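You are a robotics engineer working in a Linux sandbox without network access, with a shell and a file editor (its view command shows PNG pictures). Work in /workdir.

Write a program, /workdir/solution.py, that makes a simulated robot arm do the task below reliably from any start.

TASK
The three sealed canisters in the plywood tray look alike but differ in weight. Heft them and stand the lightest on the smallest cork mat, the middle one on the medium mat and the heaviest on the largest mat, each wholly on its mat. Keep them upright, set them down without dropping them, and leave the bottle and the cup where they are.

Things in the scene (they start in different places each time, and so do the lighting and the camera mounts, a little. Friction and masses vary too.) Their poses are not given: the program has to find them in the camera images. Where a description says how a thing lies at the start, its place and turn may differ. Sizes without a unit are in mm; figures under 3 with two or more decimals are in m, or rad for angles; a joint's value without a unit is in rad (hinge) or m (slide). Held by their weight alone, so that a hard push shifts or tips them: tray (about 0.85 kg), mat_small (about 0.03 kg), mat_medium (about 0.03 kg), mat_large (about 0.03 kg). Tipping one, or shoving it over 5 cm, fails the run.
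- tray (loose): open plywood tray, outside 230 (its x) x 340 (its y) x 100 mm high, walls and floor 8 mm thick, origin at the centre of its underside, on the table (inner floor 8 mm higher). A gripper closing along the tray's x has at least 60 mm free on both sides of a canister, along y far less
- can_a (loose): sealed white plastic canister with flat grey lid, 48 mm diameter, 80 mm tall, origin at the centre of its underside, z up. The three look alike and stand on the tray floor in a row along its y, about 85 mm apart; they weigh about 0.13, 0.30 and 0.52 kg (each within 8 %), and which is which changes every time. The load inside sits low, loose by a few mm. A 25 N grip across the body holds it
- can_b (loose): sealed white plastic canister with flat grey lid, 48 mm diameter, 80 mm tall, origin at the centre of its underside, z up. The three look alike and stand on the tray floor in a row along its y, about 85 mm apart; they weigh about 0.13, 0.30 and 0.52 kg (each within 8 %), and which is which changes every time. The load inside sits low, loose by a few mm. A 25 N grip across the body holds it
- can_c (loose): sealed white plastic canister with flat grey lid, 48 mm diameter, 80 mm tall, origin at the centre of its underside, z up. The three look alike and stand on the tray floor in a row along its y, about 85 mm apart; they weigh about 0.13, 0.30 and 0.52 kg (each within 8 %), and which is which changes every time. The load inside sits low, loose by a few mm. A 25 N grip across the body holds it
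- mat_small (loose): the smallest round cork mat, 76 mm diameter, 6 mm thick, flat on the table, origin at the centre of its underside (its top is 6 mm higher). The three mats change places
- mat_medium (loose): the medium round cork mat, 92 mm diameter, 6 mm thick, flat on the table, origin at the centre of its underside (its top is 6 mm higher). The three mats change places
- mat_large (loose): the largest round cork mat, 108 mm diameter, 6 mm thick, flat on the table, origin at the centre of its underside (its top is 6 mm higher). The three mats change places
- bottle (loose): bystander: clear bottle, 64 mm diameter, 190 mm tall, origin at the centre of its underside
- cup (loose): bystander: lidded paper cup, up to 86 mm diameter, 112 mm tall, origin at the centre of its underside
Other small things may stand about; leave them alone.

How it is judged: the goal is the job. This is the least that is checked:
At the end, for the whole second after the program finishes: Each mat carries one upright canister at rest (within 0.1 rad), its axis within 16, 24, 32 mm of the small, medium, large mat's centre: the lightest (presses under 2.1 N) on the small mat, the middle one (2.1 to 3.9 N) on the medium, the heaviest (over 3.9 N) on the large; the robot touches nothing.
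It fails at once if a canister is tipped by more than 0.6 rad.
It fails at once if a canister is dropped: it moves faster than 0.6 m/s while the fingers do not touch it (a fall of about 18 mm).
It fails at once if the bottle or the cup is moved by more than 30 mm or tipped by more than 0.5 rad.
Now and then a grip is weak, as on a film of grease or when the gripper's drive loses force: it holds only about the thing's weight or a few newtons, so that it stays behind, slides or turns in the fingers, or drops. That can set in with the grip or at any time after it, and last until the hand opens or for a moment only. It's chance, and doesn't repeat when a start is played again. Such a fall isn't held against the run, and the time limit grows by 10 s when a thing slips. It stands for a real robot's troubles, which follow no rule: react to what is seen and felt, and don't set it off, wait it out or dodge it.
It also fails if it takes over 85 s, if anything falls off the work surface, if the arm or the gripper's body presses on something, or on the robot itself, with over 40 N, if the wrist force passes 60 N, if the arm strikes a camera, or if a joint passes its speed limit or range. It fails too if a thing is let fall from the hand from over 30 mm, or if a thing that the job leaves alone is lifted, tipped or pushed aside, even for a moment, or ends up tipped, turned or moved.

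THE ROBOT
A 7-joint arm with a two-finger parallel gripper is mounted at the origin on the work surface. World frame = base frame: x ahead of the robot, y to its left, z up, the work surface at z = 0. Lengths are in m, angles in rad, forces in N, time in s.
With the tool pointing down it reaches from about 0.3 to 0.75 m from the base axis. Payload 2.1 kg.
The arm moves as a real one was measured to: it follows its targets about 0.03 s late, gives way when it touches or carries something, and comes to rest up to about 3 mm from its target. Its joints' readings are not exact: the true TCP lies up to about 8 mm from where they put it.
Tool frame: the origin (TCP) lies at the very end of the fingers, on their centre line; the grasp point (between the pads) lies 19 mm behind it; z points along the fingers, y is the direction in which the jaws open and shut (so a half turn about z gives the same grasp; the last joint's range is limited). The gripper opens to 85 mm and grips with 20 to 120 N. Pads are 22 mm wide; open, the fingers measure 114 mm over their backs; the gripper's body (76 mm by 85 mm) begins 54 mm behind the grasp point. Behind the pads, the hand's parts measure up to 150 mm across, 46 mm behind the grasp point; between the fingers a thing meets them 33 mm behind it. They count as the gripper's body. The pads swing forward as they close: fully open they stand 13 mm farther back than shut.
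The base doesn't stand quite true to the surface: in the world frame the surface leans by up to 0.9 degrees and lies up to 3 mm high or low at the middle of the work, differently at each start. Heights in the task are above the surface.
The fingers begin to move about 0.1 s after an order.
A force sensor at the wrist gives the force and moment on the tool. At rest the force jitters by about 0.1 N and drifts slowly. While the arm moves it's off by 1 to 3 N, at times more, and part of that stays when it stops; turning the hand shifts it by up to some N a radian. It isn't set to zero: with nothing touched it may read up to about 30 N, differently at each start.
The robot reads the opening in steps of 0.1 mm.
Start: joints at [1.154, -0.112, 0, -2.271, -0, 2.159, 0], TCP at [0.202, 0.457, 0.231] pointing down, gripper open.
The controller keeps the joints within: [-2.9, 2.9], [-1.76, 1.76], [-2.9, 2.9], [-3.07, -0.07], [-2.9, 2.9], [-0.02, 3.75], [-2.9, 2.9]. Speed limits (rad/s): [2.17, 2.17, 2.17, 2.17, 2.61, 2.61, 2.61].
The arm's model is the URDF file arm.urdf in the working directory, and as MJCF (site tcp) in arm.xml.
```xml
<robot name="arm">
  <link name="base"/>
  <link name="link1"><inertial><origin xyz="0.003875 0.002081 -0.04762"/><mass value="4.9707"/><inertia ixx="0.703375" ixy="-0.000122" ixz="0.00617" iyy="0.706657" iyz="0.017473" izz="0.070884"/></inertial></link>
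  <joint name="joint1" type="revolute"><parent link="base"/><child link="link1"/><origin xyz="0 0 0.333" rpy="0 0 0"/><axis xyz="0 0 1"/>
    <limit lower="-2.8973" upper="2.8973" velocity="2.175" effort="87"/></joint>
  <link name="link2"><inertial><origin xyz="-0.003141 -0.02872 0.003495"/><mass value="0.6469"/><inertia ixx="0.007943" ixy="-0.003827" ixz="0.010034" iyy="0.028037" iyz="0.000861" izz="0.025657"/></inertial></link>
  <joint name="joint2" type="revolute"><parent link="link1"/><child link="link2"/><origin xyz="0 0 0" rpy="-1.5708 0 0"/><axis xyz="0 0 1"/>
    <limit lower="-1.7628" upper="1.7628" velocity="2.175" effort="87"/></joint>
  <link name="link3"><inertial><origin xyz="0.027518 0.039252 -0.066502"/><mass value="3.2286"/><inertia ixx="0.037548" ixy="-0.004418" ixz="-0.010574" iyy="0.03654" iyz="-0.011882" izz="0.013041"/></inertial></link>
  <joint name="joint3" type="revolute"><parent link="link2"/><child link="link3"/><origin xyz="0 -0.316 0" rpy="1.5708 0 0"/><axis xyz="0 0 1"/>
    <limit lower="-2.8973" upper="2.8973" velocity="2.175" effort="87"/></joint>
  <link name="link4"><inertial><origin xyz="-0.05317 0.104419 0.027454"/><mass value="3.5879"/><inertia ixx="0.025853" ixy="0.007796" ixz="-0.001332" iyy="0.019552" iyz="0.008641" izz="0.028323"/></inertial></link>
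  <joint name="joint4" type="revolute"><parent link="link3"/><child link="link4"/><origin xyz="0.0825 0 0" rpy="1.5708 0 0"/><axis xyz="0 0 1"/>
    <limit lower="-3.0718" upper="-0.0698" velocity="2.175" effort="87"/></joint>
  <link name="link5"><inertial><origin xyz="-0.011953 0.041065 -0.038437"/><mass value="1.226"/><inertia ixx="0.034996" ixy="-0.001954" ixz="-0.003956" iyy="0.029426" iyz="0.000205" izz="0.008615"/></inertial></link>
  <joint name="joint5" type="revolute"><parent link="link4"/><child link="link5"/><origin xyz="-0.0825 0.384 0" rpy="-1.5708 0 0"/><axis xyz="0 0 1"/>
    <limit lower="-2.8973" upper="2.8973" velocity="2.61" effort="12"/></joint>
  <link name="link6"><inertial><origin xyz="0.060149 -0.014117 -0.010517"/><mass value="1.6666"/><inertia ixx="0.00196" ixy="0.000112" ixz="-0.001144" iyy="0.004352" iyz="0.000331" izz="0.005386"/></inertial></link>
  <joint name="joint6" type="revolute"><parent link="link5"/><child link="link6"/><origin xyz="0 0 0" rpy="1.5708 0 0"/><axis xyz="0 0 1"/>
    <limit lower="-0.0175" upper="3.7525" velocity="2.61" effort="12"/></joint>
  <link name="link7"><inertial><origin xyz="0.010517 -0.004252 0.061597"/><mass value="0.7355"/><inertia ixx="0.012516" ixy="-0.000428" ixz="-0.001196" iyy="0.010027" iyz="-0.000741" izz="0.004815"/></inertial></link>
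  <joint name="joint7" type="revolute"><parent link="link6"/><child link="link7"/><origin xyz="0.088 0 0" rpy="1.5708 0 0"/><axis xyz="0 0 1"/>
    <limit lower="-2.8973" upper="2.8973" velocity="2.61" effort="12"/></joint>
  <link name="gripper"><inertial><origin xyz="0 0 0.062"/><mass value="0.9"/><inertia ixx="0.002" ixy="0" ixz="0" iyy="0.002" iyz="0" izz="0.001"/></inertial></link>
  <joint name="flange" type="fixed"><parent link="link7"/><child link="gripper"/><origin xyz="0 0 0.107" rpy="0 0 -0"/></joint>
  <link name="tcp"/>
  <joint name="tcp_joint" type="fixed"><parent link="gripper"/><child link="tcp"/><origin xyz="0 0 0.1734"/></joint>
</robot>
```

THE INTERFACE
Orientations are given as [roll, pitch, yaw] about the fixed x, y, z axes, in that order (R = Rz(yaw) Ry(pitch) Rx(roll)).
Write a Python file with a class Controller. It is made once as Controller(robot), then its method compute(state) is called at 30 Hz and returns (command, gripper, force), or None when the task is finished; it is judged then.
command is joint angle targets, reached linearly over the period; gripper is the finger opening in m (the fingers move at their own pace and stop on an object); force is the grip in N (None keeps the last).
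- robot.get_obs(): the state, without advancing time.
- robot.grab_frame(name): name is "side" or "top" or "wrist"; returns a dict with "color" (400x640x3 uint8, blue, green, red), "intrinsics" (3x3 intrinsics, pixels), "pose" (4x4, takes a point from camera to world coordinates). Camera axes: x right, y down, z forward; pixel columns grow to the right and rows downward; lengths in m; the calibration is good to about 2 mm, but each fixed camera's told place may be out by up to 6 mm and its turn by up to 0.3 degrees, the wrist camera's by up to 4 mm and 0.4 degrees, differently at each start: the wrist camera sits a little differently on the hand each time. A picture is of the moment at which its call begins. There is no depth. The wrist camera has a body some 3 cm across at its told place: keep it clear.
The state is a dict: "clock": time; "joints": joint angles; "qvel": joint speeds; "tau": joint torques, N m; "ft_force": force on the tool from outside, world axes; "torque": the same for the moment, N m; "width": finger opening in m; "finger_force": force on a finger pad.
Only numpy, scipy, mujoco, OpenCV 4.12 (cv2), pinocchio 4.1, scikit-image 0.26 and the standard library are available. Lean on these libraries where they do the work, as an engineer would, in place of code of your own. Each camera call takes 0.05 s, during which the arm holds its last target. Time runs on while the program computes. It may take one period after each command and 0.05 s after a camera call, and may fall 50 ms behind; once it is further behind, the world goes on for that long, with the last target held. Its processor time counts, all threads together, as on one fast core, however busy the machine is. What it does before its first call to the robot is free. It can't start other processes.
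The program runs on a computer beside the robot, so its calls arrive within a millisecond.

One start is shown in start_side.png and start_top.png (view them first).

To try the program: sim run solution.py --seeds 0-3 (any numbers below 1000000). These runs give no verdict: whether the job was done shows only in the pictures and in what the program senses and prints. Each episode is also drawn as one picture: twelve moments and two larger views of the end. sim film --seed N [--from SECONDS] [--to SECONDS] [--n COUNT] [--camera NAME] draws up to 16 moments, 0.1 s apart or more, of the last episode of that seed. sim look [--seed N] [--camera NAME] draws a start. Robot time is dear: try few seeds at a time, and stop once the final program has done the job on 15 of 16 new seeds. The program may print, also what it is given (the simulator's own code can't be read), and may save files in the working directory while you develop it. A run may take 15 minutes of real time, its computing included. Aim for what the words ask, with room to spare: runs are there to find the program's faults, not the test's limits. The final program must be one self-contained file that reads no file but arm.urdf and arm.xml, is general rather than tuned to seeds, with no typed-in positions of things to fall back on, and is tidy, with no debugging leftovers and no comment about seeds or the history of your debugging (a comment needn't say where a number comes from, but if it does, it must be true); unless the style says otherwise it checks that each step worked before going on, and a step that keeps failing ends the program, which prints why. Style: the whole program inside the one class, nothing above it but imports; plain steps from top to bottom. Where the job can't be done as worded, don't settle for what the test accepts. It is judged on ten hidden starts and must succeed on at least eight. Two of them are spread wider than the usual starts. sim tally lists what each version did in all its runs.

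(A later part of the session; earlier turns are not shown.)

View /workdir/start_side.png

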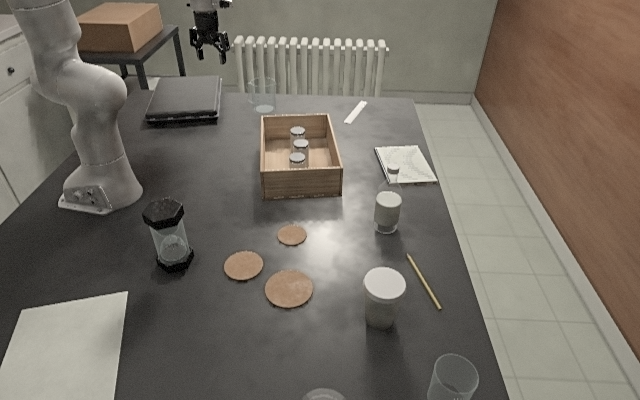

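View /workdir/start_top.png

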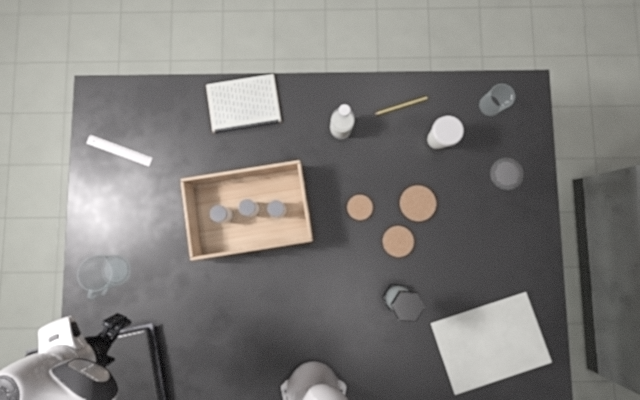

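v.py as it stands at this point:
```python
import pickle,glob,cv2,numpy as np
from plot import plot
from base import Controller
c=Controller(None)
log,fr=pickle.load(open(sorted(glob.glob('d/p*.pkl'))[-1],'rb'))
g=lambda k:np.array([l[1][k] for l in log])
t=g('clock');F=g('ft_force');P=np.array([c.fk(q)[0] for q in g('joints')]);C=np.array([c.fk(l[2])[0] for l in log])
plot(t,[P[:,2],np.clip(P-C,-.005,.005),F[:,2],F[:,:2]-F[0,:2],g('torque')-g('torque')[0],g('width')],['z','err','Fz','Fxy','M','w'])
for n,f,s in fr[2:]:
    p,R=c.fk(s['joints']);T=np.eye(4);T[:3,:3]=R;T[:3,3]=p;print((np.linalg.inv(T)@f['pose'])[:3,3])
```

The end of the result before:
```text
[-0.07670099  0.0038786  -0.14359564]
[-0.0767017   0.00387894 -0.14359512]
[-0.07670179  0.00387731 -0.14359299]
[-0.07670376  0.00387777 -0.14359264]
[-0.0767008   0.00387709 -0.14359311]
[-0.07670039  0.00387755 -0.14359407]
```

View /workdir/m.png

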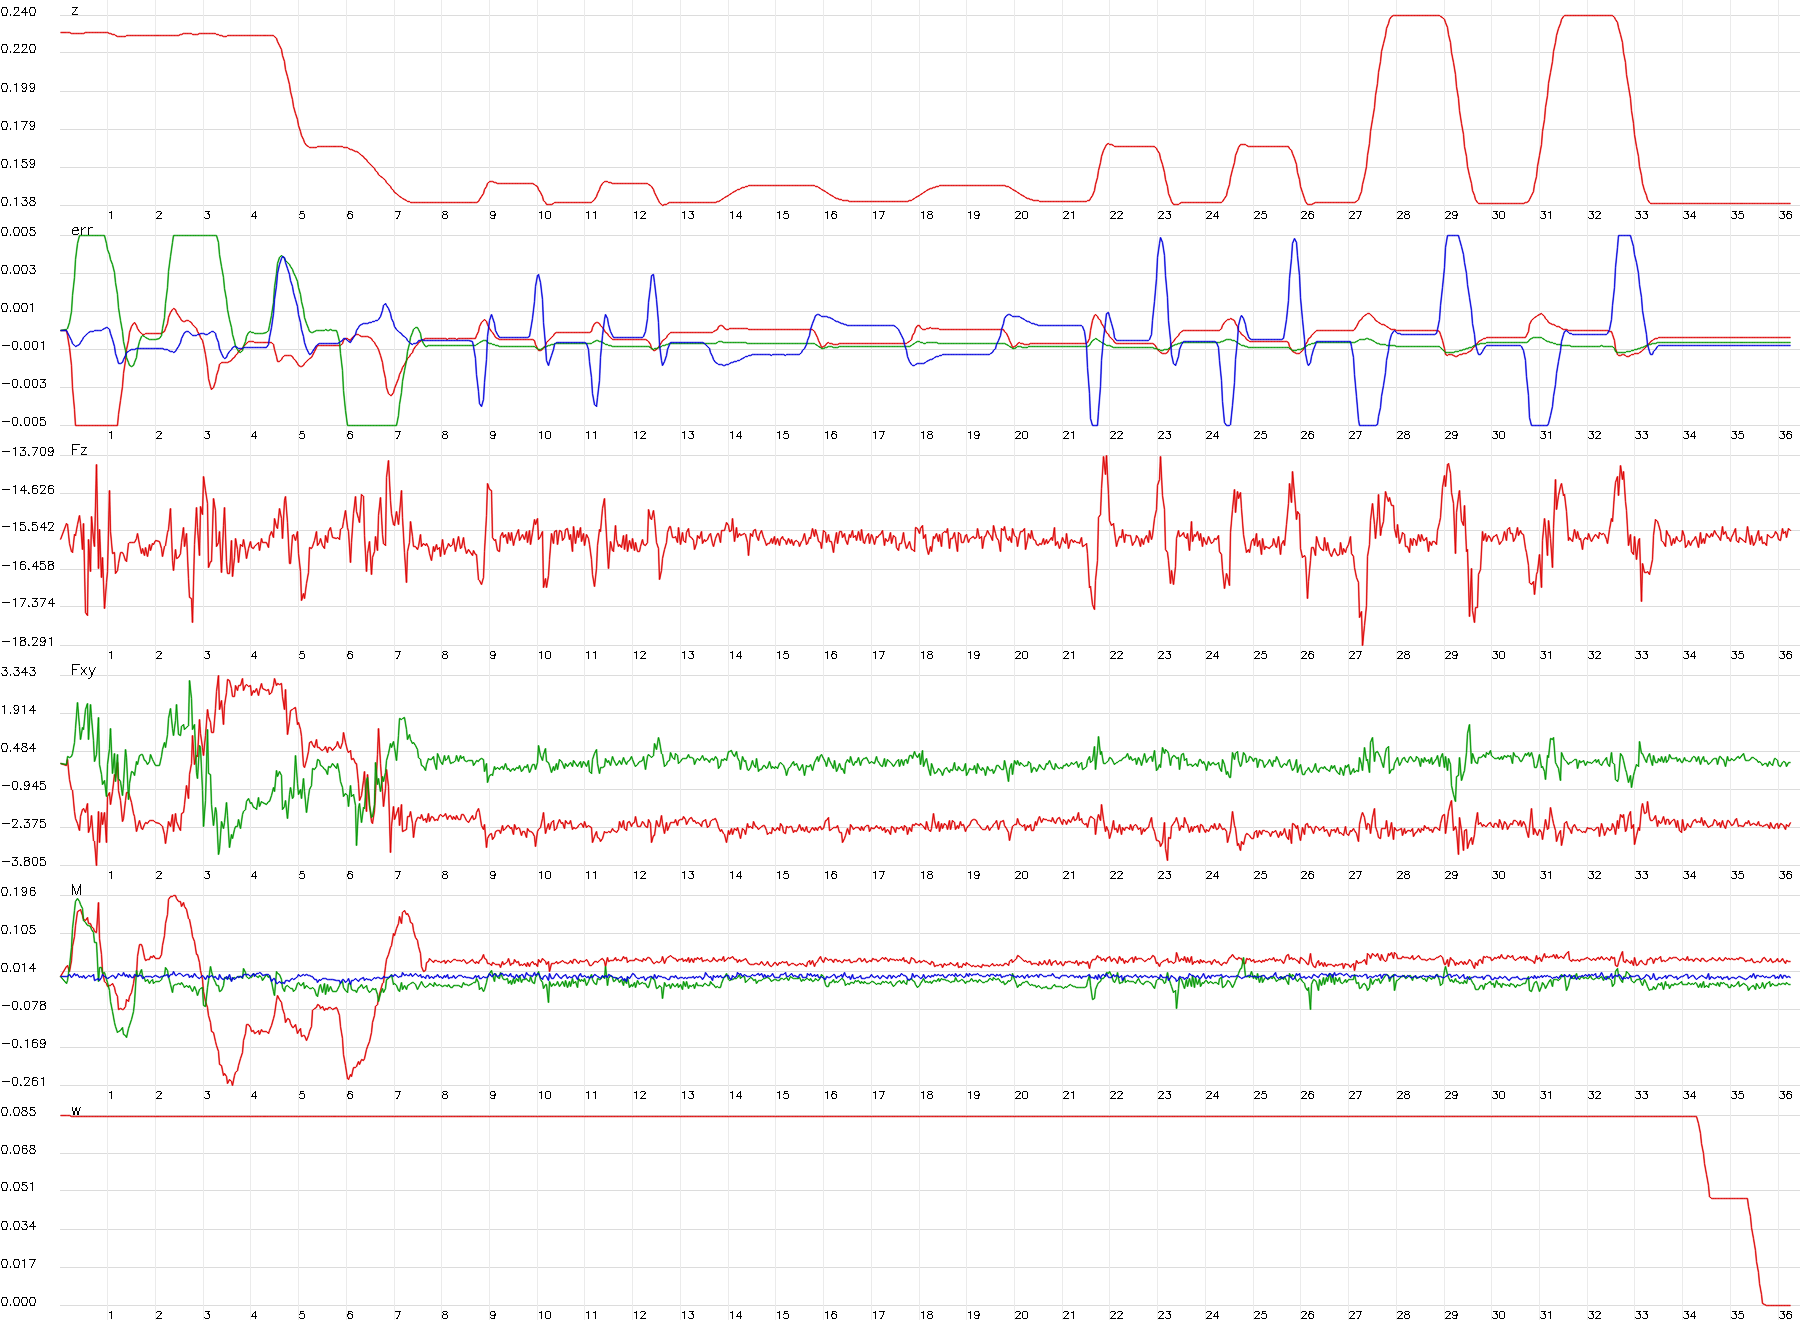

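```bash
cd /workdir; for s in $(seq 13 36); do sim look --seed $s --camera top; done | tail -1; cat > vis.py <<'E'
import cv2, numpy as np
from scipy import ndimage
from scipy.optimize import least_squares
from skimage.feature import peak_local_max
class V:
    CAN_RADIUS=0.024
    MAT_RADII=(0.038,0.046,0.054)
    def flatten(self, frame, centre, half, res):
        n = round(half / res)
        to_ray = np.diag([res, res, 0.0])
        to_ray[:, 2] = centre - [n * res, n * res, 0] - frame["pose"][:3, 3]
        homography = frame["intrinsics"] @ frame["pose"][:3, :3].T @ to_ray
        picture = cv2.warpPerspective(frame["color"], homography, (2 * n + 1, 2 * n + 1),
                                      flags=cv2.INTER_LINEAR | cv2.WARP_INVERSE_MAP)
        return picture.astype(np.float32), lambda uv: centre + np.append((np.asarray(uv) - n) * res, 0)
    def warmth(self,p):
        return (p[...,2]-p[...,0])/(p[...,2]+p[...,0]+30)
    def find_disc(self, frame, guess, radius, reach):
        res = radius / 24
        picture, to_world = self.flatten(frame, guess, reach + 1.5 * radius, res)
        layers = cv2.GaussianBlur(np.dstack([np.log(picture.mean(axis=2) + 30), 3*self.warmth(picture)]), (0, 0), 1.0)
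        gy, gx = np.gradient(layers, axis=(0, 1))
        xx, xy, yy = (gx * gx).sum(2), (gx * gy).sum(2), (gy * gy).sum(2)
        norm = xx + yy + 0.015 ** 2
        v, u = np.mgrid[-30:31, -30:31]
        angle = np.arctan2(v, u)
        votes = []
        sizes=(22.5,24,25.5)
        for size in sizes:
            ring = np.exp(-0.5 * (np.hypot(u, v) - size) ** 2)
            ring /= ring.sum()
            votes.append(cv2.filter2D((xx - yy) / norm, -1, ring * np.cos(2 * angle)) + cv2.filter2D(2 * xy / norm, -1, ring * np.sin(2 * angle)))
        inside = (np.hypot(u, v) < 19) / np.sum(np.hypot(u, v) < 19)
        votes = np.array(votes) - 0.5*cv2.filter2D((xx + yy) / norm, -1, inside)
        votes = votes[:, 36:-36, 36:-36]
        k, row, col = np.unravel_index(votes.argmax(), votes.shape)
        circle = np.array([col + 36, row + 36, sizes[k]], float)
        turn = np.linspace(0, 2 * np.pi, 72, endpoint=False)
        rays = np.c_[np.cos(turn), np.sin(turn)]
        for span in (3.5, 2.0):
            steps = circle[2] + np.arange(-span, span + .01, 0.1)
            spots = (circle[:2] + rays[:, None] * steps[:, None]).astype(np.float32)
            slope = np.hypot(*np.moveaxis(np.array([ndimage.map_coordinates(gx[...,c],[spots[...,1],spots[...,0]],order=2)*rays[:,:1]+ndimage.map_coordinates(gy[...,c],[spots[...,1],spots[...,0]],order=2)*rays[:,1:] for c in (0,1)]),0,0))
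            best = slope.argmax(axis=1)
            good = (slope.max(axis=1) > 0.012) & (best > 0) & (best < len(steps) - 1)
            edge = spots[np.arange(72), best][good]
            if len(edge) < 20: return None,0,0
            fit = least_squares(lambda c: np.linalg.norm(edge - c[:2], axis=1) - c[2], circle, loss="cauchy", f_scale=0.3)
            circle = fit.x
        eye = frame["pose"][:3, 3]
        self.dbg=(picture,edge,circle)
        return eye + (to_world(circle[:2]) - eye) * 24 / circle[2], np.sum(abs(fit.fun) < 0.6) / 72, votes.max()
    def survey(self, frame):
        res=0.002
        picture,to_world=self.flatten(frame,np.array([0.5,0,0.1]),0.62,res)
        rows,cols=np.indices(picture.shape[:2])
        warm=(self.warmth(cv2.GaussianBlur(picture,(0,0),1))>0.075)&(cols<310+0.4/res)
        solid=ndimage.binary_fill_holes(warm)
        depth=ndimage.distance_transform_edt(solid)*res
        core=depth>0.07
        body=ndimage.distance_transform_edt(~core)*res<=0.07
        box=cv2.minAreaRect(cv2.findNonZero(body.astype(np.uint8)))
        return picture,warm,box,depth,body
E
cat > v.py <<'E'
import pickle,glob,cv2,numpy as np,time
from vis import V
np.set_printoptions(precision=4,suppress=True)
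v=V();log,fr=pickle.load(open(sorted(glob.glob('d/p*.pkl'))[0],'rb'))
top=fr[0][1];ims=[]
for i in range(5,41):
    f=dict(top,color=cv2.imread(f'pics/look_{i}.png'))
    p,w,b,d,body=v.survey(f)
    o=cv2.cvtColor(np.clip(v.warmth(p)*900+40,0,255).astype(np.uint8),cv2.COLOR_GRAY2BGR); o[w,0]=0
    cv2.polylines(o,[cv2.boxPoints(b).astype(np.int32)],1,(0,0,255)); ims.append(cv2.resize(o[50:570,150:520].transpose(1,0,2),None,fx=.6,fy=.6))
cv2.imwrite('m.png',np.vstack([np.hstack(ims[i:i+6]) for i in range(0,36,6)]))
def back(f,u,v_,z):
    r=f['pose'][:3,:3]@np.linalg.solve(f['intrinsics'],[u,v_,1]);e=f['pose'][:3,3];return e+r*(z-e[2])/r[2]
W=fr[2][1];M=fr[3][1]
for g,r,idx in [(back(W,341,84,.088),.024,[0,2,5,6]),(back(W,352,172,.088),.024,[0,2,5,7]),(back(W,346,237,.088),.024,[0,2,3]),(back(M,137,143,.006),.038,[0,1,3,4]),(back(M,225,150,.006),.046,[0,1,3,4]),(back(M,343,114,.006),.054,[0,1,3,4])]:
    for i in idx:
        t=time.time();print(i,*v.find_disc(fr[i][1],g+[.01,-.01,0],r,.03),round(time.time()-t,3))
    print()
E
python3 v.py
```

View /workdir/m.png

```text
picture: /workdir/pics/look_40.png
0 [0.4783 0.1013 0.0496] 0.5138888888888888 0.6179181 0.028
2 [0.4791 0.0985 0.0873] 0.8333333333333334 0.9173978 0.014
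5 [0.4785 0.0969 0.0921] 0.8333333333333334 0.9248046 0.015
6 [0.4784 0.097  0.0918] 0.7777777777777778 0.928658 0.014

0 [0.4638 0.184  0.0861] 0.375 0.5881949 0.018
2 [0.4661 0.1829 0.0948] 0.8055555555555556 0.90994245 0.015
5 [0.4622 0.1841 0.0917] 0.6805555555555556 0.35588855 0.015
7 [0.4617 0.1853 0.0893] 0.7222222222222222 0.8752647 0.015

0 [0.4677 0.2609 0.0771] 0.5277777777777778 0.70056295 0.017
2 [0.4685 0.26   0.0908] 1.0 0.91491985 0.014
3 [0.4682 0.2303 0.1059] 0.3888888888888889 0.2125867 0.014

0 [ 0.5706 -0.4059  0.04  ] 1.0 0.8670784 0.013
1 [ 0.5695 -0.4159 -0.0015] 0.9861111111111112 0.77358425 0.012
3 [ 0.5801 -0.4222  0.0149] 0.8888888888888888 0.8215531 0.014
4 [ 0.5781 -0.4232  0.013 ] 1.0 0.8055007 0.013

0 [ 0.5269 -0.3087  0.0297] 1.0 0.89227057 0.012
1 [ 0.5226 -0.3131  0.001 ] 0.9166666666666666 0.7261372 0.012
3 [ 0.5349 -0.3205  0.0113] 1.0 0.816682 0.012
4 [ 0.5326 -0.3204  0.0103] 1.0 0.817441 0.011

0 [ 0.4171 -0.1986  0.0237] 1.0 0.9053269 0.011
1 [ 0.413  -0.2077  0.011 ] 0.8055555555555556 0.70255005 0.011
3 [ 0.4228 -0.2069  0.0077] 1.0 0.83881706 0.011
4 [ 0.4201 -0.2063  0.0074] 1.0 0.82976484 0.011
```

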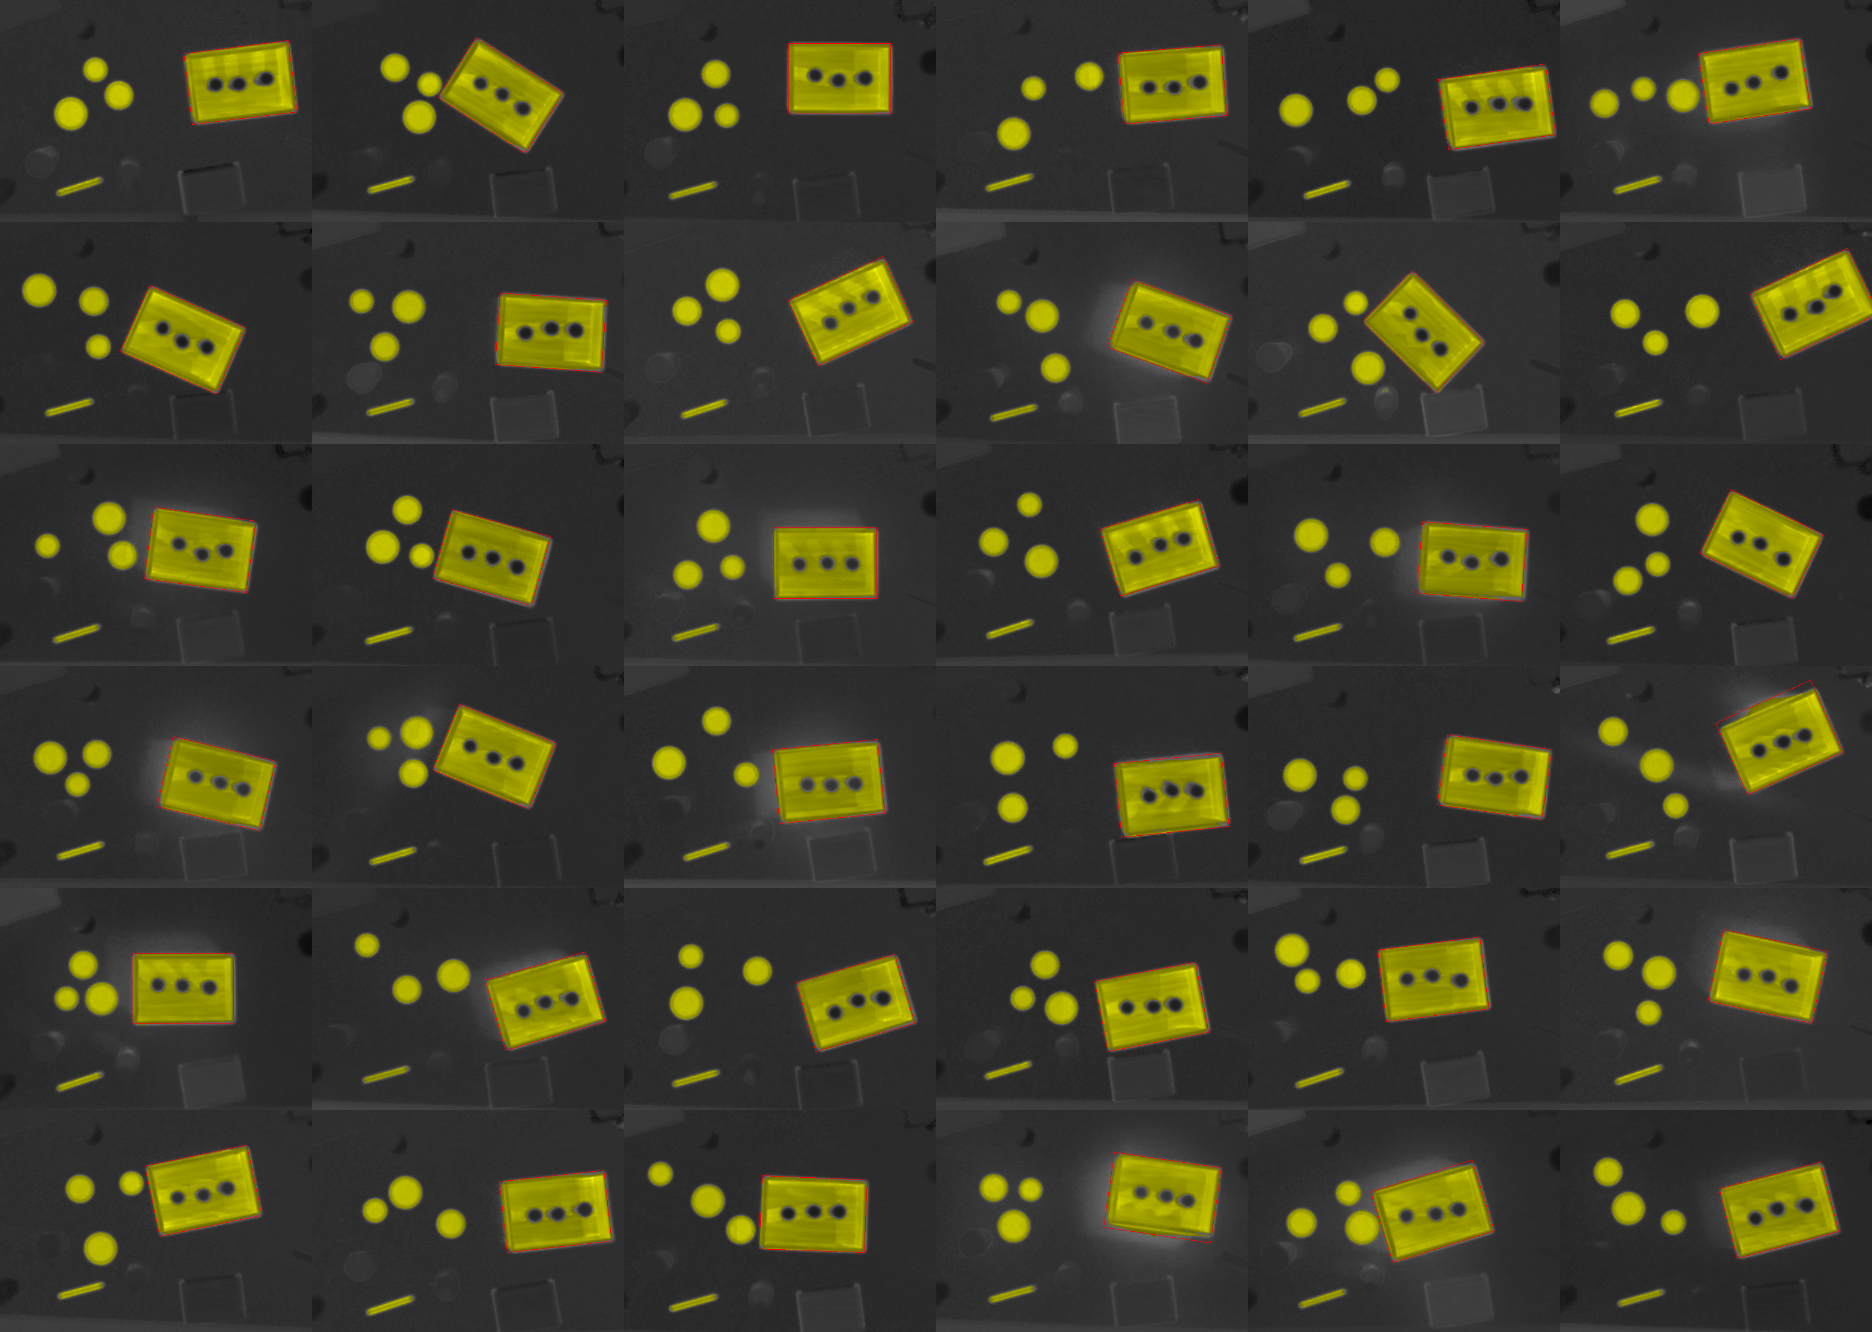

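```bash
cd /workdir; cat > solution.py <<'E'
import cv2
import mujoco
import numpy as np
from scipy import ndimage
from scipy.optimize import least_squares
from scipy.spatial import cKDTree
from scipy.spatial.transform import Rotation
from skimage.feature import peak_local_max
from skimage.filters import threshold_otsu


class Controller:
    """Hefts three canisters and stands each on the mat that matches its weight.

    The steps are generators: every `yield` sends the current targets for one period.
    A canister's position is the centre of its lid, a mat's the centre of its top.
    """

    PERIOD = 1 / 30
    CAN_RADIUS, CAN_HEIGHT = 0.024, 0.080
    WEIGHTS = 9.81 * np.array([0.13, 0.30, 0.52])
    MAT_NAMES, MAT_RADII, MAT_TOP = ("small", "medium", "large"), (0.038, 0.046, 0.054), 0.006
    TRAY_HALF, TRAY_HEIGHT, TRAY_FLOOR = np.array([0.115, 0.170]), 0.100, 0.008
    GRIP, OPEN = 45.0, 0.076
    DEPTH = 0.042       # of the TCP below the lid in a grasp
    TRAVEL = 0.175      # TCP height at which a held canister clears the tray
    TRIES = 5

    class Retry(Exception):
        """A step did not work; the canister has to be found and picked up anew."""

    def __init__(self, robot):
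        self.robot = robot
        self.model = mujoco.MjModel.from_xml_path("arm.xml")
        self.data = mujoco.MjData(self.model)
        self.joints = np.array(robot.get_obs()["joints"])
        self.opening = self.OPEN
        self.holding = False
        self.steps = self.job()

    def compute(self, state):
        self.state = state
        try:
            next(self.steps)
        except StopIteration:
            return None
        except RuntimeError as reason:
            print(f"Giving up: {reason}")
            return None
        return self.joints, self.opening, self.GRIP

    def say(self, text):
        print(f"{self.state['clock']:5.1f} s  {text}")

    # ---------------------------------------------------------------- the job

    def job(self):
        self.survey()
        self.filled = set()
        for can in range(3):
            for _ in range(self.TRIES):
                try:
                    yield from self.locate(can)
                    yield from self.grasp(can)
                    mat = yield from self.heft(can)
                    yield from self.carry(can, mat)
                    yield from self.set_down(can, mat)
                    yield from self.inspect(can, mat)
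                    break
                except self.Retry as reason:
                    self.say(f"canister {can}: {reason}")
                    yield from self.recover(can)
            else:
                raise RuntimeError(f"canister {can} was not placed in {self.TRIES} tries")
        self.say("all three canisters stand on their mats")

    def survey(self):
        """Find the tray, the canisters, the mats and the outlines of all else from above."""
        frame, res = self.robot.grab_frame("top"), 0.002
        eye = frame["pose"][:3, 3]
        picture, to_world = self.flatten(frame, np.array([0.5, 0, self.TRAY_HEIGHT]), 0.64, res)
        picture = cv2.GaussianBlur(picture, (0, 0), 1)
        grid = to_world(np.dstack(np.meshgrid(*map(np.arange, picture.shape[:2]))))
        in_reach = (grid[..., 0] > 0.15) & (grid[..., 0] < 0.9)

        redness = (picture[..., 2] - picture[..., 0]) * in_reach
        wooden = ndimage.binary_fill_holes(redness > 0.7 * threshold_otsu(redness[in_reach]))
        core = self.distance_inside(wooden) * res > 0.07
        if not core.any():
            raise RuntimeError("the tray is not in the top picture")
        tray = self.distance_inside(~core) * res <= 0.07
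        corners = to_world(cv2.boxPoints(cv2.minAreaRect(cv2.findNonZero(np.uint8(tray)))))
        along = max(np.diff(corners[:3], axis=0), key=np.linalg.norm)
        self.tray_yaw = np.arctan2(along[1], along[0]) % np.pi
        self.tray_centre = corners.mean(axis=0)
        from_tray = self.outside_tray(grid)

        greyness = -cv2.GaussianBlur(self.warmth(picture), (0, 0), 0.012 / res)
        lids = peak_local_max(greyness, min_distance=round(0.035 / res), num_peaks=3,
                              threshold_abs=-1, labels=np.int32(from_tray < -0.03))
        self.cans = [self.at_height(eye, grid[row, col], self.TRAY_FLOOR + self.CAN_HEIGHT)
                     for row, col in lids]
        self.cans.sort(key=lambda lid: lid[1])

        cork = self.distance_inside(wooden & (from_tray > 0)) * res
        discs = peak_local_max(cork, min_distance=round(0.04 / res), num_peaks=3, threshold_abs=0.022)
        self.mats = [self.at_height(eye, grid[row, col], self.MAT_TOP) for row, col in discs[::-1]]
        if len(self.cans) < 3 or len(self.mats) < 3:
            raise RuntimeError(f"{len(self.cans)} canisters and {len(self.mats)} mats were found")

        edges = (cv2.Canny(np.uint8(picture), 25, 50) > 0) & (from_tray > 0.012)
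        for row, col in discs:
            edges &= np.linalg.norm(grid - grid[row, col], axis=2) > cork[row, col] + 0.012
        self.outlines = cKDTree(grid[edges][:, :2])

    def locate(self, can):
        """Bring the hand over a canister and measure its lid with the wrist camera."""
        guess = self.cans[can]
        yaw = self.free_yaw(guess, can)
        for back in (0.025, 0.06):
            yield from self.move(self.above(guess, yaw, back), yaw)
            yield from self.wait(0.25)
            lid = self.find_disc(self.robot.grab_frame("wrist"), guess, self.CAN_RADIUS, 0.035)
            if lid is not None:
                self.cans[can] = lid
                return
        raise self.Retry("its lid is not where it was expected")

    def grasp(self, can):
        """Go down round the canister, tare the force sensor and close the fingers."""
        lid, yaw = self.cans[can], self.yaw()
        yield from self.move(lid + [0, 0, 0.025], yaw)
        free = yield from self.vertical_force(0.2)
        if (yield from self.move(lid - [0, 0, self.DEPTH], yaw, speed=0.1, stop_force=free + 7)):
            raise self.Retry("the hand met something on its way down")
        yield from self.wait(0.2)
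        self.tare = yield from self.vertical_force(0.4)
        self.opening = 0.0
        yield from self.wait(0.6)
        if abs(self.state["width"] - 2 * self.CAN_RADIUS) > 0.005:
            raise self.Retry(f"the fingers closed to {1000 * self.state['width']:.0f} mm")
        self.holding = True
        self.seat = self.lid_in_hand(np.array([0, 0, -self.DEPTH]))

    def heft(self, can):
        """Lift the canister just clear, weigh it and return the mat it belongs on."""
        yield from self.move(self.target() + [0, 0, 0.014], self.yaw(), speed=0.035)
        yield from self.wait(0.2)
        self.weight = self.tare - (yield from self.vertical_force(0.5))
        self.check_seat()
        mat = int(np.argmin(abs(self.WEIGHTS - self.weight)))
        self.say(f"canister {can} weighs {self.weight:.2f} N: {self.MAT_NAMES[mat]} mat")
        if mat in self.filled or abs(self.weight - self.WEIGHTS[mat]) > 0.08 * self.WEIGHTS[mat] + 0.45:
            raise self.Retry("the weight fits none of the canisters still to be placed")
        return mat

    def carry(self, can, mat):
        """Take the canister over its mat and measure the mat with the wrist camera."""
        yield from self.rise()
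        self.check_seat()
        yaw = self.free_yaw(self.mats[mat], can)
        for back in (-0.025, -0.05):
            yield from self.move(self.above(self.mats[mat], yaw, back), yaw)
            yield from self.wait(0.25)
            seen = self.find_disc(self.robot.grab_frame("wrist"), self.mats[mat], self.MAT_RADII[mat], 0.03)
            if seen is not None:
                self.mats[mat] = seen
                return
        raise RuntimeError(f"the wrist camera does not find the {self.MAT_NAMES[mat]} mat")

    def set_down(self, can, mat):
        """Lower the canister until the mat takes its weight, then let go."""
        self.seat = self.lid_in_hand(self.seat)
        self.cans[can] = self.mats[mat] + [0, 0, self.CAN_HEIGHT]
        standing = self.cans[can] - self.pointing_down(self.yaw()) @ self.seat
        yield from self.move(standing + [0, 0, 0.07], self.yaw())
        yield from self.move(standing + [0, 0, 0.016], self.yaw(), speed=0.1)
        yield from self.touch_down(0.035)
        self.say(f"touched {1000*(self.kinematics(self.state['joints'])[0]-standing)}")
        yield from self.release()

    def inspect(self, can, mat):
        """Check with the wrist camera that the canister stands wholly on its mat."""
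        yield from self.move(self.above(self.mats[mat], self.yaw(), -0.025), self.yaw())
        yield from self.wait(0.2)
        lid = self.find_disc(self.robot.grab_frame("wrist"), self.cans[can], self.CAN_RADIUS, 0.03)
        if lid is None:
            raise self.Retry("it is not seen standing on its mat")
        self.cans[can] = lid
        offset = np.linalg.norm((lid - self.mats[mat])[:2])
        if offset > self.MAT_RADII[mat] - self.CAN_RADIUS - 0.005:
            raise self.Retry(f"it stands {1000 * offset:.0f} mm off the mat's centre")
        self.filled.add(mat)
        self.say(f"canister {can} stands {1000 * offset:.1f} mm from the mat's centre")

    def recover(self, can):
        """Put down whatever is still held and get the hand clear."""
        if self.holding:
            yield from self.touch_down(0.2)
        yield from self.release()

    # ------------------------------------------------------------ hand work

    def touch_down(self, distance):
        yield from self.wait(0.1)
        hanging = yield from self.vertical_force(0.2)
        if not (yield from self.move(self.target() - [0, 0, distance], self.yaw(), speed=0.02,
                                     stop_force=hanging + max(1.8, 0.7 * self.weight))):
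            raise self.Retry("it met nothing to stand on")

    def release(self):
        self.holding = False
        self.opening = self.OPEN
        yield from self.wait(0.45)
        if self.state["width"] < self.OPEN - 0.008:
            raise RuntimeError("the fingers do not open")
        yield from self.rise()

    def lid_in_hand(self, expected):
        """The centre of the held canister's lid in the tool frame."""
        position, rotation = self.kinematics(self.state["joints"])
        lid = self.find_disc(self.robot.grab_frame("wrist"), position + rotation @ expected,
                             self.CAN_RADIUS, 0.012)
        if lid is None:
            raise self.Retry("its lid is not seen between the fingers")
        self.say(f"seat {1000*rotation.T @ (lid - position)}")
        return rotation.T @ (lid - position)

    def check_seat(self):
        slide = np.linalg.norm(self.lid_in_hand(self.seat) - self.seat)
        if slide > 0.004:
            raise self.Retry(f"it slid {1000 * slide:.0f} mm in the fingers")

    def vertical_force(self, duration):
        readings = []
        for _ in range(round(duration / self.PERIOD)):
            yield from self.tick()
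            readings.append(self.state["ft_force"][2])
        return np.mean(readings)

    def free_yaw(self, spot, can):
        """The hand's yaw that leaves most room round a canister standing at the spot."""
        if self.outside_tray(spot) < 0:
            return self.tray_yaw
        others = np.delete(self.cans, can, axis=0)[:, :2]
        hand = np.array([[x, y, 0] for x in (-0.02, 0.02) for y in (-0.075, -0.04, 0.04, 0.075)])
        camera = np.array([[-0.05, 0, 0], [-0.09, 0, 0]])

        def merit(yaw):
            points = spot + np.vstack([hand, camera]) @ self.pointing_down(yaw).T
            room = self.outlines.query(points[:, :2])[0]
            to_cans = cKDTree(others).query(points[:-2, :2])[0] - self.CAN_RADIUS
            return (min(0.035, room[:-2].min(), to_cans.min(), self.outside_tray(points[:-2]).min())
                    + 0.5 * min(0.04, room[-2:].min()) - 0.003 * abs(yaw - self.yaw()))

        return max(np.arctan2(spot[1], spot[0]) + np.arange(-1.6, 2.5, 0.1), key=merit)

    def outside_tray(self, points):
        """Signed horizontal distance of points from the tray's outer walls."""
        local = (points - self.tray_centre) @ self.pointing_down(self.tray_yaw)
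        beyond = abs(local[..., [1, 0]]) - self.TRAY_HALF
        return np.linalg.norm(np.maximum(beyond, 0), axis=-1) + np.minimum(beyond.max(axis=-1), 0)

    # --------------------------------------------------------------- motion

    def tick(self):
        yield
        if self.holding and self.state["width"] < 2 * self.CAN_RADIUS - 0.008:
            self.holding = False
            raise self.Retry("it slipped out of the fingers")

    def wait(self, duration):
        for _ in range(round(duration / self.PERIOD)):
            yield from self.tick()

    def move(self, goal, yaw, speed=0.25, stop_force=np.inf):
        """Move the TCP in a straight line; True if the upward force stopped it."""
        start, start_yaw = self.target(), self.yaw()
        distance = np.linalg.norm(goal - start)
        duration = max(0.3, distance / speed, 2.2 * np.sqrt(distance), abs(yaw - start_yaw) / 0.8)
        count = int(np.ceil(duration / self.PERIOD))
        for share in 0.5 - 0.5 * np.cos(np.linspace(0, np.pi, count + 1)[1:]):
            self.aim(start + share * (goal - start), self.pointing_down(start_yaw + share * (yaw - start_yaw)))
            yield from self.tick()
            if self.state["ft_force"][2] > stop_force:
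                return True
        return False

    def rise(self):
        yield from self.move(np.append(self.target()[:2], self.TRAVEL), self.yaw())

    def above(self, spot, yaw, back):
        return np.array([spot[0] - back * np.cos(yaw), spot[1] - back * np.sin(yaw), self.TRAVEL])

    def aim(self, position, rotation):
        """Set the joint targets by inverse kinematics, joint 3 held still."""
        joints, jacobian, free = self.joints.copy(), np.zeros((6, 7)), [0, 1, 3, 4, 5, 6]
        for _ in range(3):
            now, turned = self.kinematics(joints)
            mujoco.mj_jacSite(self.model, self.data, jacobian[:3], jacobian[3:], 0)
            error = np.append(position - now, Rotation.from_matrix(rotation @ turned.T).as_rotvec())
            joints[free] += np.linalg.lstsq(jacobian[:, free], error, rcond=1e-3)[0]
        low, high = self.model.jnt_range.T
        if np.any(joints < low + 0.02) or np.any(joints > high - 0.02) or abs(joints - self.joints).max() > 2 * self.PERIOD:
            raise RuntimeError(f"the arm cannot reach {position.round(3)}")
        self.joints = joints

    def kinematics(self, joints):
        self.data.qpos[:] = joints
        mujoco.mj_kinematics(self.model, self.data)
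        mujoco.mj_comPos(self.model, self.data)
        return self.data.site_xpos[0].copy(), self.data.site_xmat[0].reshape(3, 3).copy()

    def target(self):
        return self.kinematics(self.joints)[0]

    def yaw(self):
        rotation = self.kinematics(self.joints)[1]
        rough = self.joints[0] - self.joints[6]
        return rough + (np.arctan2(rotation[1, 0], rotation[0, 0]) - rough + np.pi) % (2 * np.pi) - np.pi

    @staticmethod
    def pointing_down(yaw):
        return Rotation.from_euler("xyz", [np.pi, 0, yaw]).as_matrix()

    # --------------------------------------------------------------- vision

    def find_disc(self, frame, guess, radius, reach):
        """The centre of a level disc of known radius within reach of the guess, or None."""
        size, margin = 24, 36
        picture, to_world = self.flatten(frame, guess, reach + radius * margin / size, radius / size)
        layers = np.dstack([np.log(picture.mean(axis=2) + 30), 3 * self.warmth(picture)])
        gy, gx = np.gradient(cv2.GaussianBlur(layers, (0, 0), 0.9), axis=(0, 1))

        # Vote for a ring of edges that face its centre and enclose an even area.
        xx, xy, yy = (gx * gx).sum(2), (gx * gy).sum(2), (gy * gy).sum(2)
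        norm = xx + yy + 0.015 ** 2
        v, u = np.mgrid[-30:31, -30:31]
        span, angle = np.hypot(u, v), np.arctan2(v, u)
        sizes = size + np.arange(-3, 3.1, 1.5)
        rings = [np.exp(-0.5 * (span - each) ** 2) for each in sizes]
        votes = np.array([cv2.filter2D((xx - yy) / norm, -1, ring * np.cos(2 * angle) / ring.sum())
                          + cv2.filter2D(2 * xy / norm, -1, ring * np.sin(2 * angle) / ring.sum())
                          for ring in rings])
        votes -= 0.5 * cv2.filter2D((xx + yy) / norm, -1, (span < 18) / np.sum(span < 18))
        votes = votes[:, margin:-margin, margin:-margin]
        best, row, col = np.unravel_index(votes.argmax(), votes.shape)
        circle = np.array([col + margin, row + margin, sizes[best]])

        # Fit a circle to the first clear edge along each ray from that centre.
        turn = np.linspace(0, 2 * np.pi, 72, endpoint=False)
        rays = np.column_stack([np.cos(turn), np.sin(turn)])[:, None]
        for width in (4.0, 2.5):
            spots = np.float32(circle[:2] + rays * (circle[2] + np.arange(-width, width, 0.1))[:, None])
            slope = np.linalg.norm(cv2.remap(gx, spots, None, cv2.INTER_CUBIC) * rays[..., :1]
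                                   + cv2.remap(gy, spots, None, cv2.INTER_CUBIC) * rays[..., 1:], axis=2)
            peaks = ((slope == ndimage.maximum_filter1d(slope, 15, axis=1))
                     & (slope > np.maximum(0.012, 0.35 * slope.max(axis=1, keepdims=True))))
            peaks[:, [0, -1]] = False
            edge = spots[np.arange(len(turn)), peaks.argmax(axis=1)][peaks.any(axis=1)]
            if len(edge) < 20:
                return None
            fit = least_squares(lambda c: np.linalg.norm(edge - c[:2], axis=1) - c[2], circle,
                                loss="cauchy", f_scale=0.3)
            circle = fit.x
        self.dbg = picture, edge, circle, np.sum(abs(fit.fun) < 0.6) / len(turn), votes.max()
        if np.sum(abs(fit.fun) < 0.6) < 0.45 * len(turn):
            return None
        eye = frame["pose"][:3, 3]
        return eye + (to_world(circle[:2]) - eye) * size / circle[2]

    @staticmethod
    def flatten(frame, centre, half, res):
        """The picture projected on a level square round the centre, and its pixel-to-world map."""
        n = round(half / res)
        to_ray = np.diag([res, res, 0.0])
        to_ray[:, 2] = centre - [n * res, n * res, 0] - frame["pose"][:3, 3]
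        picture = cv2.warpPerspective(frame["color"], frame["intrinsics"] @ frame["pose"][:3, :3].T @ to_ray,
                                      (2 * n + 1, 2 * n + 1), flags=cv2.INTER_LINEAR | cv2.WARP_INVERSE_MAP)
        return np.float32(picture), lambda pixel: centre + (pixel - n) @ (res * np.eye(2, 3))

    @staticmethod
    def warmth(picture):
        return (picture[..., 2] - picture[..., 0]) / (picture[..., 2] + picture[..., 0] + 30)

    @staticmethod
    def distance_inside(mask):
        return cv2.distanceTransform(np.uint8(mask), cv2.DIST_L2, cv2.DIST_MASK_PRECISE)

    @staticmethod
    def at_height(eye, point, height):
        return eye + (point - eye) * (height - eye[2]) / (point[2] - eye[2])
E
cat > tail.py <<'E'

import pickle,time
_C=Controller
class Controller(_C):
    def __init__(s,r):
        s.log=[];s.fits=[];s.frames=[];s.said=[]
        class R:
            def get_obs(_): return r.get_obs()
            def grab_frame(_,n):
                f=r.grab_frame(n); s.frames.append((n,f,s.state)); return f
        np.set_printoptions(precision=1,suppress=True)
        super().__init__(R())
    def find_disc(s,f,g,r,*a,**k):
        s.dbg=None
        o=super().find_disc(f,g,r,*a,**k); s.fits.append((s.state['clock'],len(s.frames)-1,g,r,a,o,s.dbg)); return o
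    def compute(s,st):
        s.log.append(('',st,s.joints.copy()))
        o=None
        try: o=super().compute(st)
        finally:
            if o is None or st['clock']>84.9 and not hasattr(s,'dumped'):
                s.dumped=1
                fn=f'd/r{time.time():.2f}.pkl'; print(fn); pickle.dump((s.log,s.frames,s.fits),open(fn,'wb'))
        return o
E
cat > v.py <<'E'
import pickle,glob,cv2,numpy as np,time
from solution import Controller
log,fr=pickle.load(open(sorted(glob.glob('d/p*.pkl'))[0],'rb'))
top=fr[0][1];ims=[]
class R:
    def get_obs(s): return log[0][1]
    def grab_frame(s,n): return f
for i in range(5,41):
    f=dict(top,color=cv2.imread(f'pics/look_{i}.png'))
    c=Controller(R());t=time.time();c.survey();t=time.time()-t
    p,_=c.flatten(f,np.array([.5,0,.1]),.64,.002);p=np.uint8(p)
    px=lambda w:tuple(np.int32(np.round((w[:2]-[.5,0])/.002+320)).tolist())
    for o in c.outlines.data: p[px(o)[::-1]]=(255,0,0)
    for l in c.cans: cv2.circle(p,px(l),12,(0,0,255),2)
    for m,r in zip(c.mats,c.MAT_RADII):
        m=c.at_height(f['pose'][:3,3],m,.1) ; cv2.circle(p,px(m),int(r/.002*.92),(0,255,0),1)
    for m in c.mats:
        Rm=c.pointing_down(c.free_yaw(m,0)); cv2.line(p,px(m+Rm@[0,.075,0]),px(m-Rm@[0,.075,0]),(0,255,255),2);cv2.line(p,px(m),px(m-Rm@[.08,0,0]),(255,255,0),2)
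    Rm=c.pointing_down(c.tray_yaw);cv2.polylines(p,[np.array([px(c.tray_centre+Rm@[a*.17,b*.115,0]) for a,b in((1,1),(1,-1),(-1,-1),(-1,1))])],1,(0,0,255))
    ims.append(cv2.resize(p[50:570,150:520].transpose(1,0,2),None,fx=.64,fy=.64,interpolation=cv2.INTER_AREA))
print(t)
cv2.imwrite('m.png',np.vstack([np.hstack(ims[i:i+6]) for i in range(0,36,6)]))
E
python3 v.py
```

View /workdir/m.png

```text
0.0677497386932373
```

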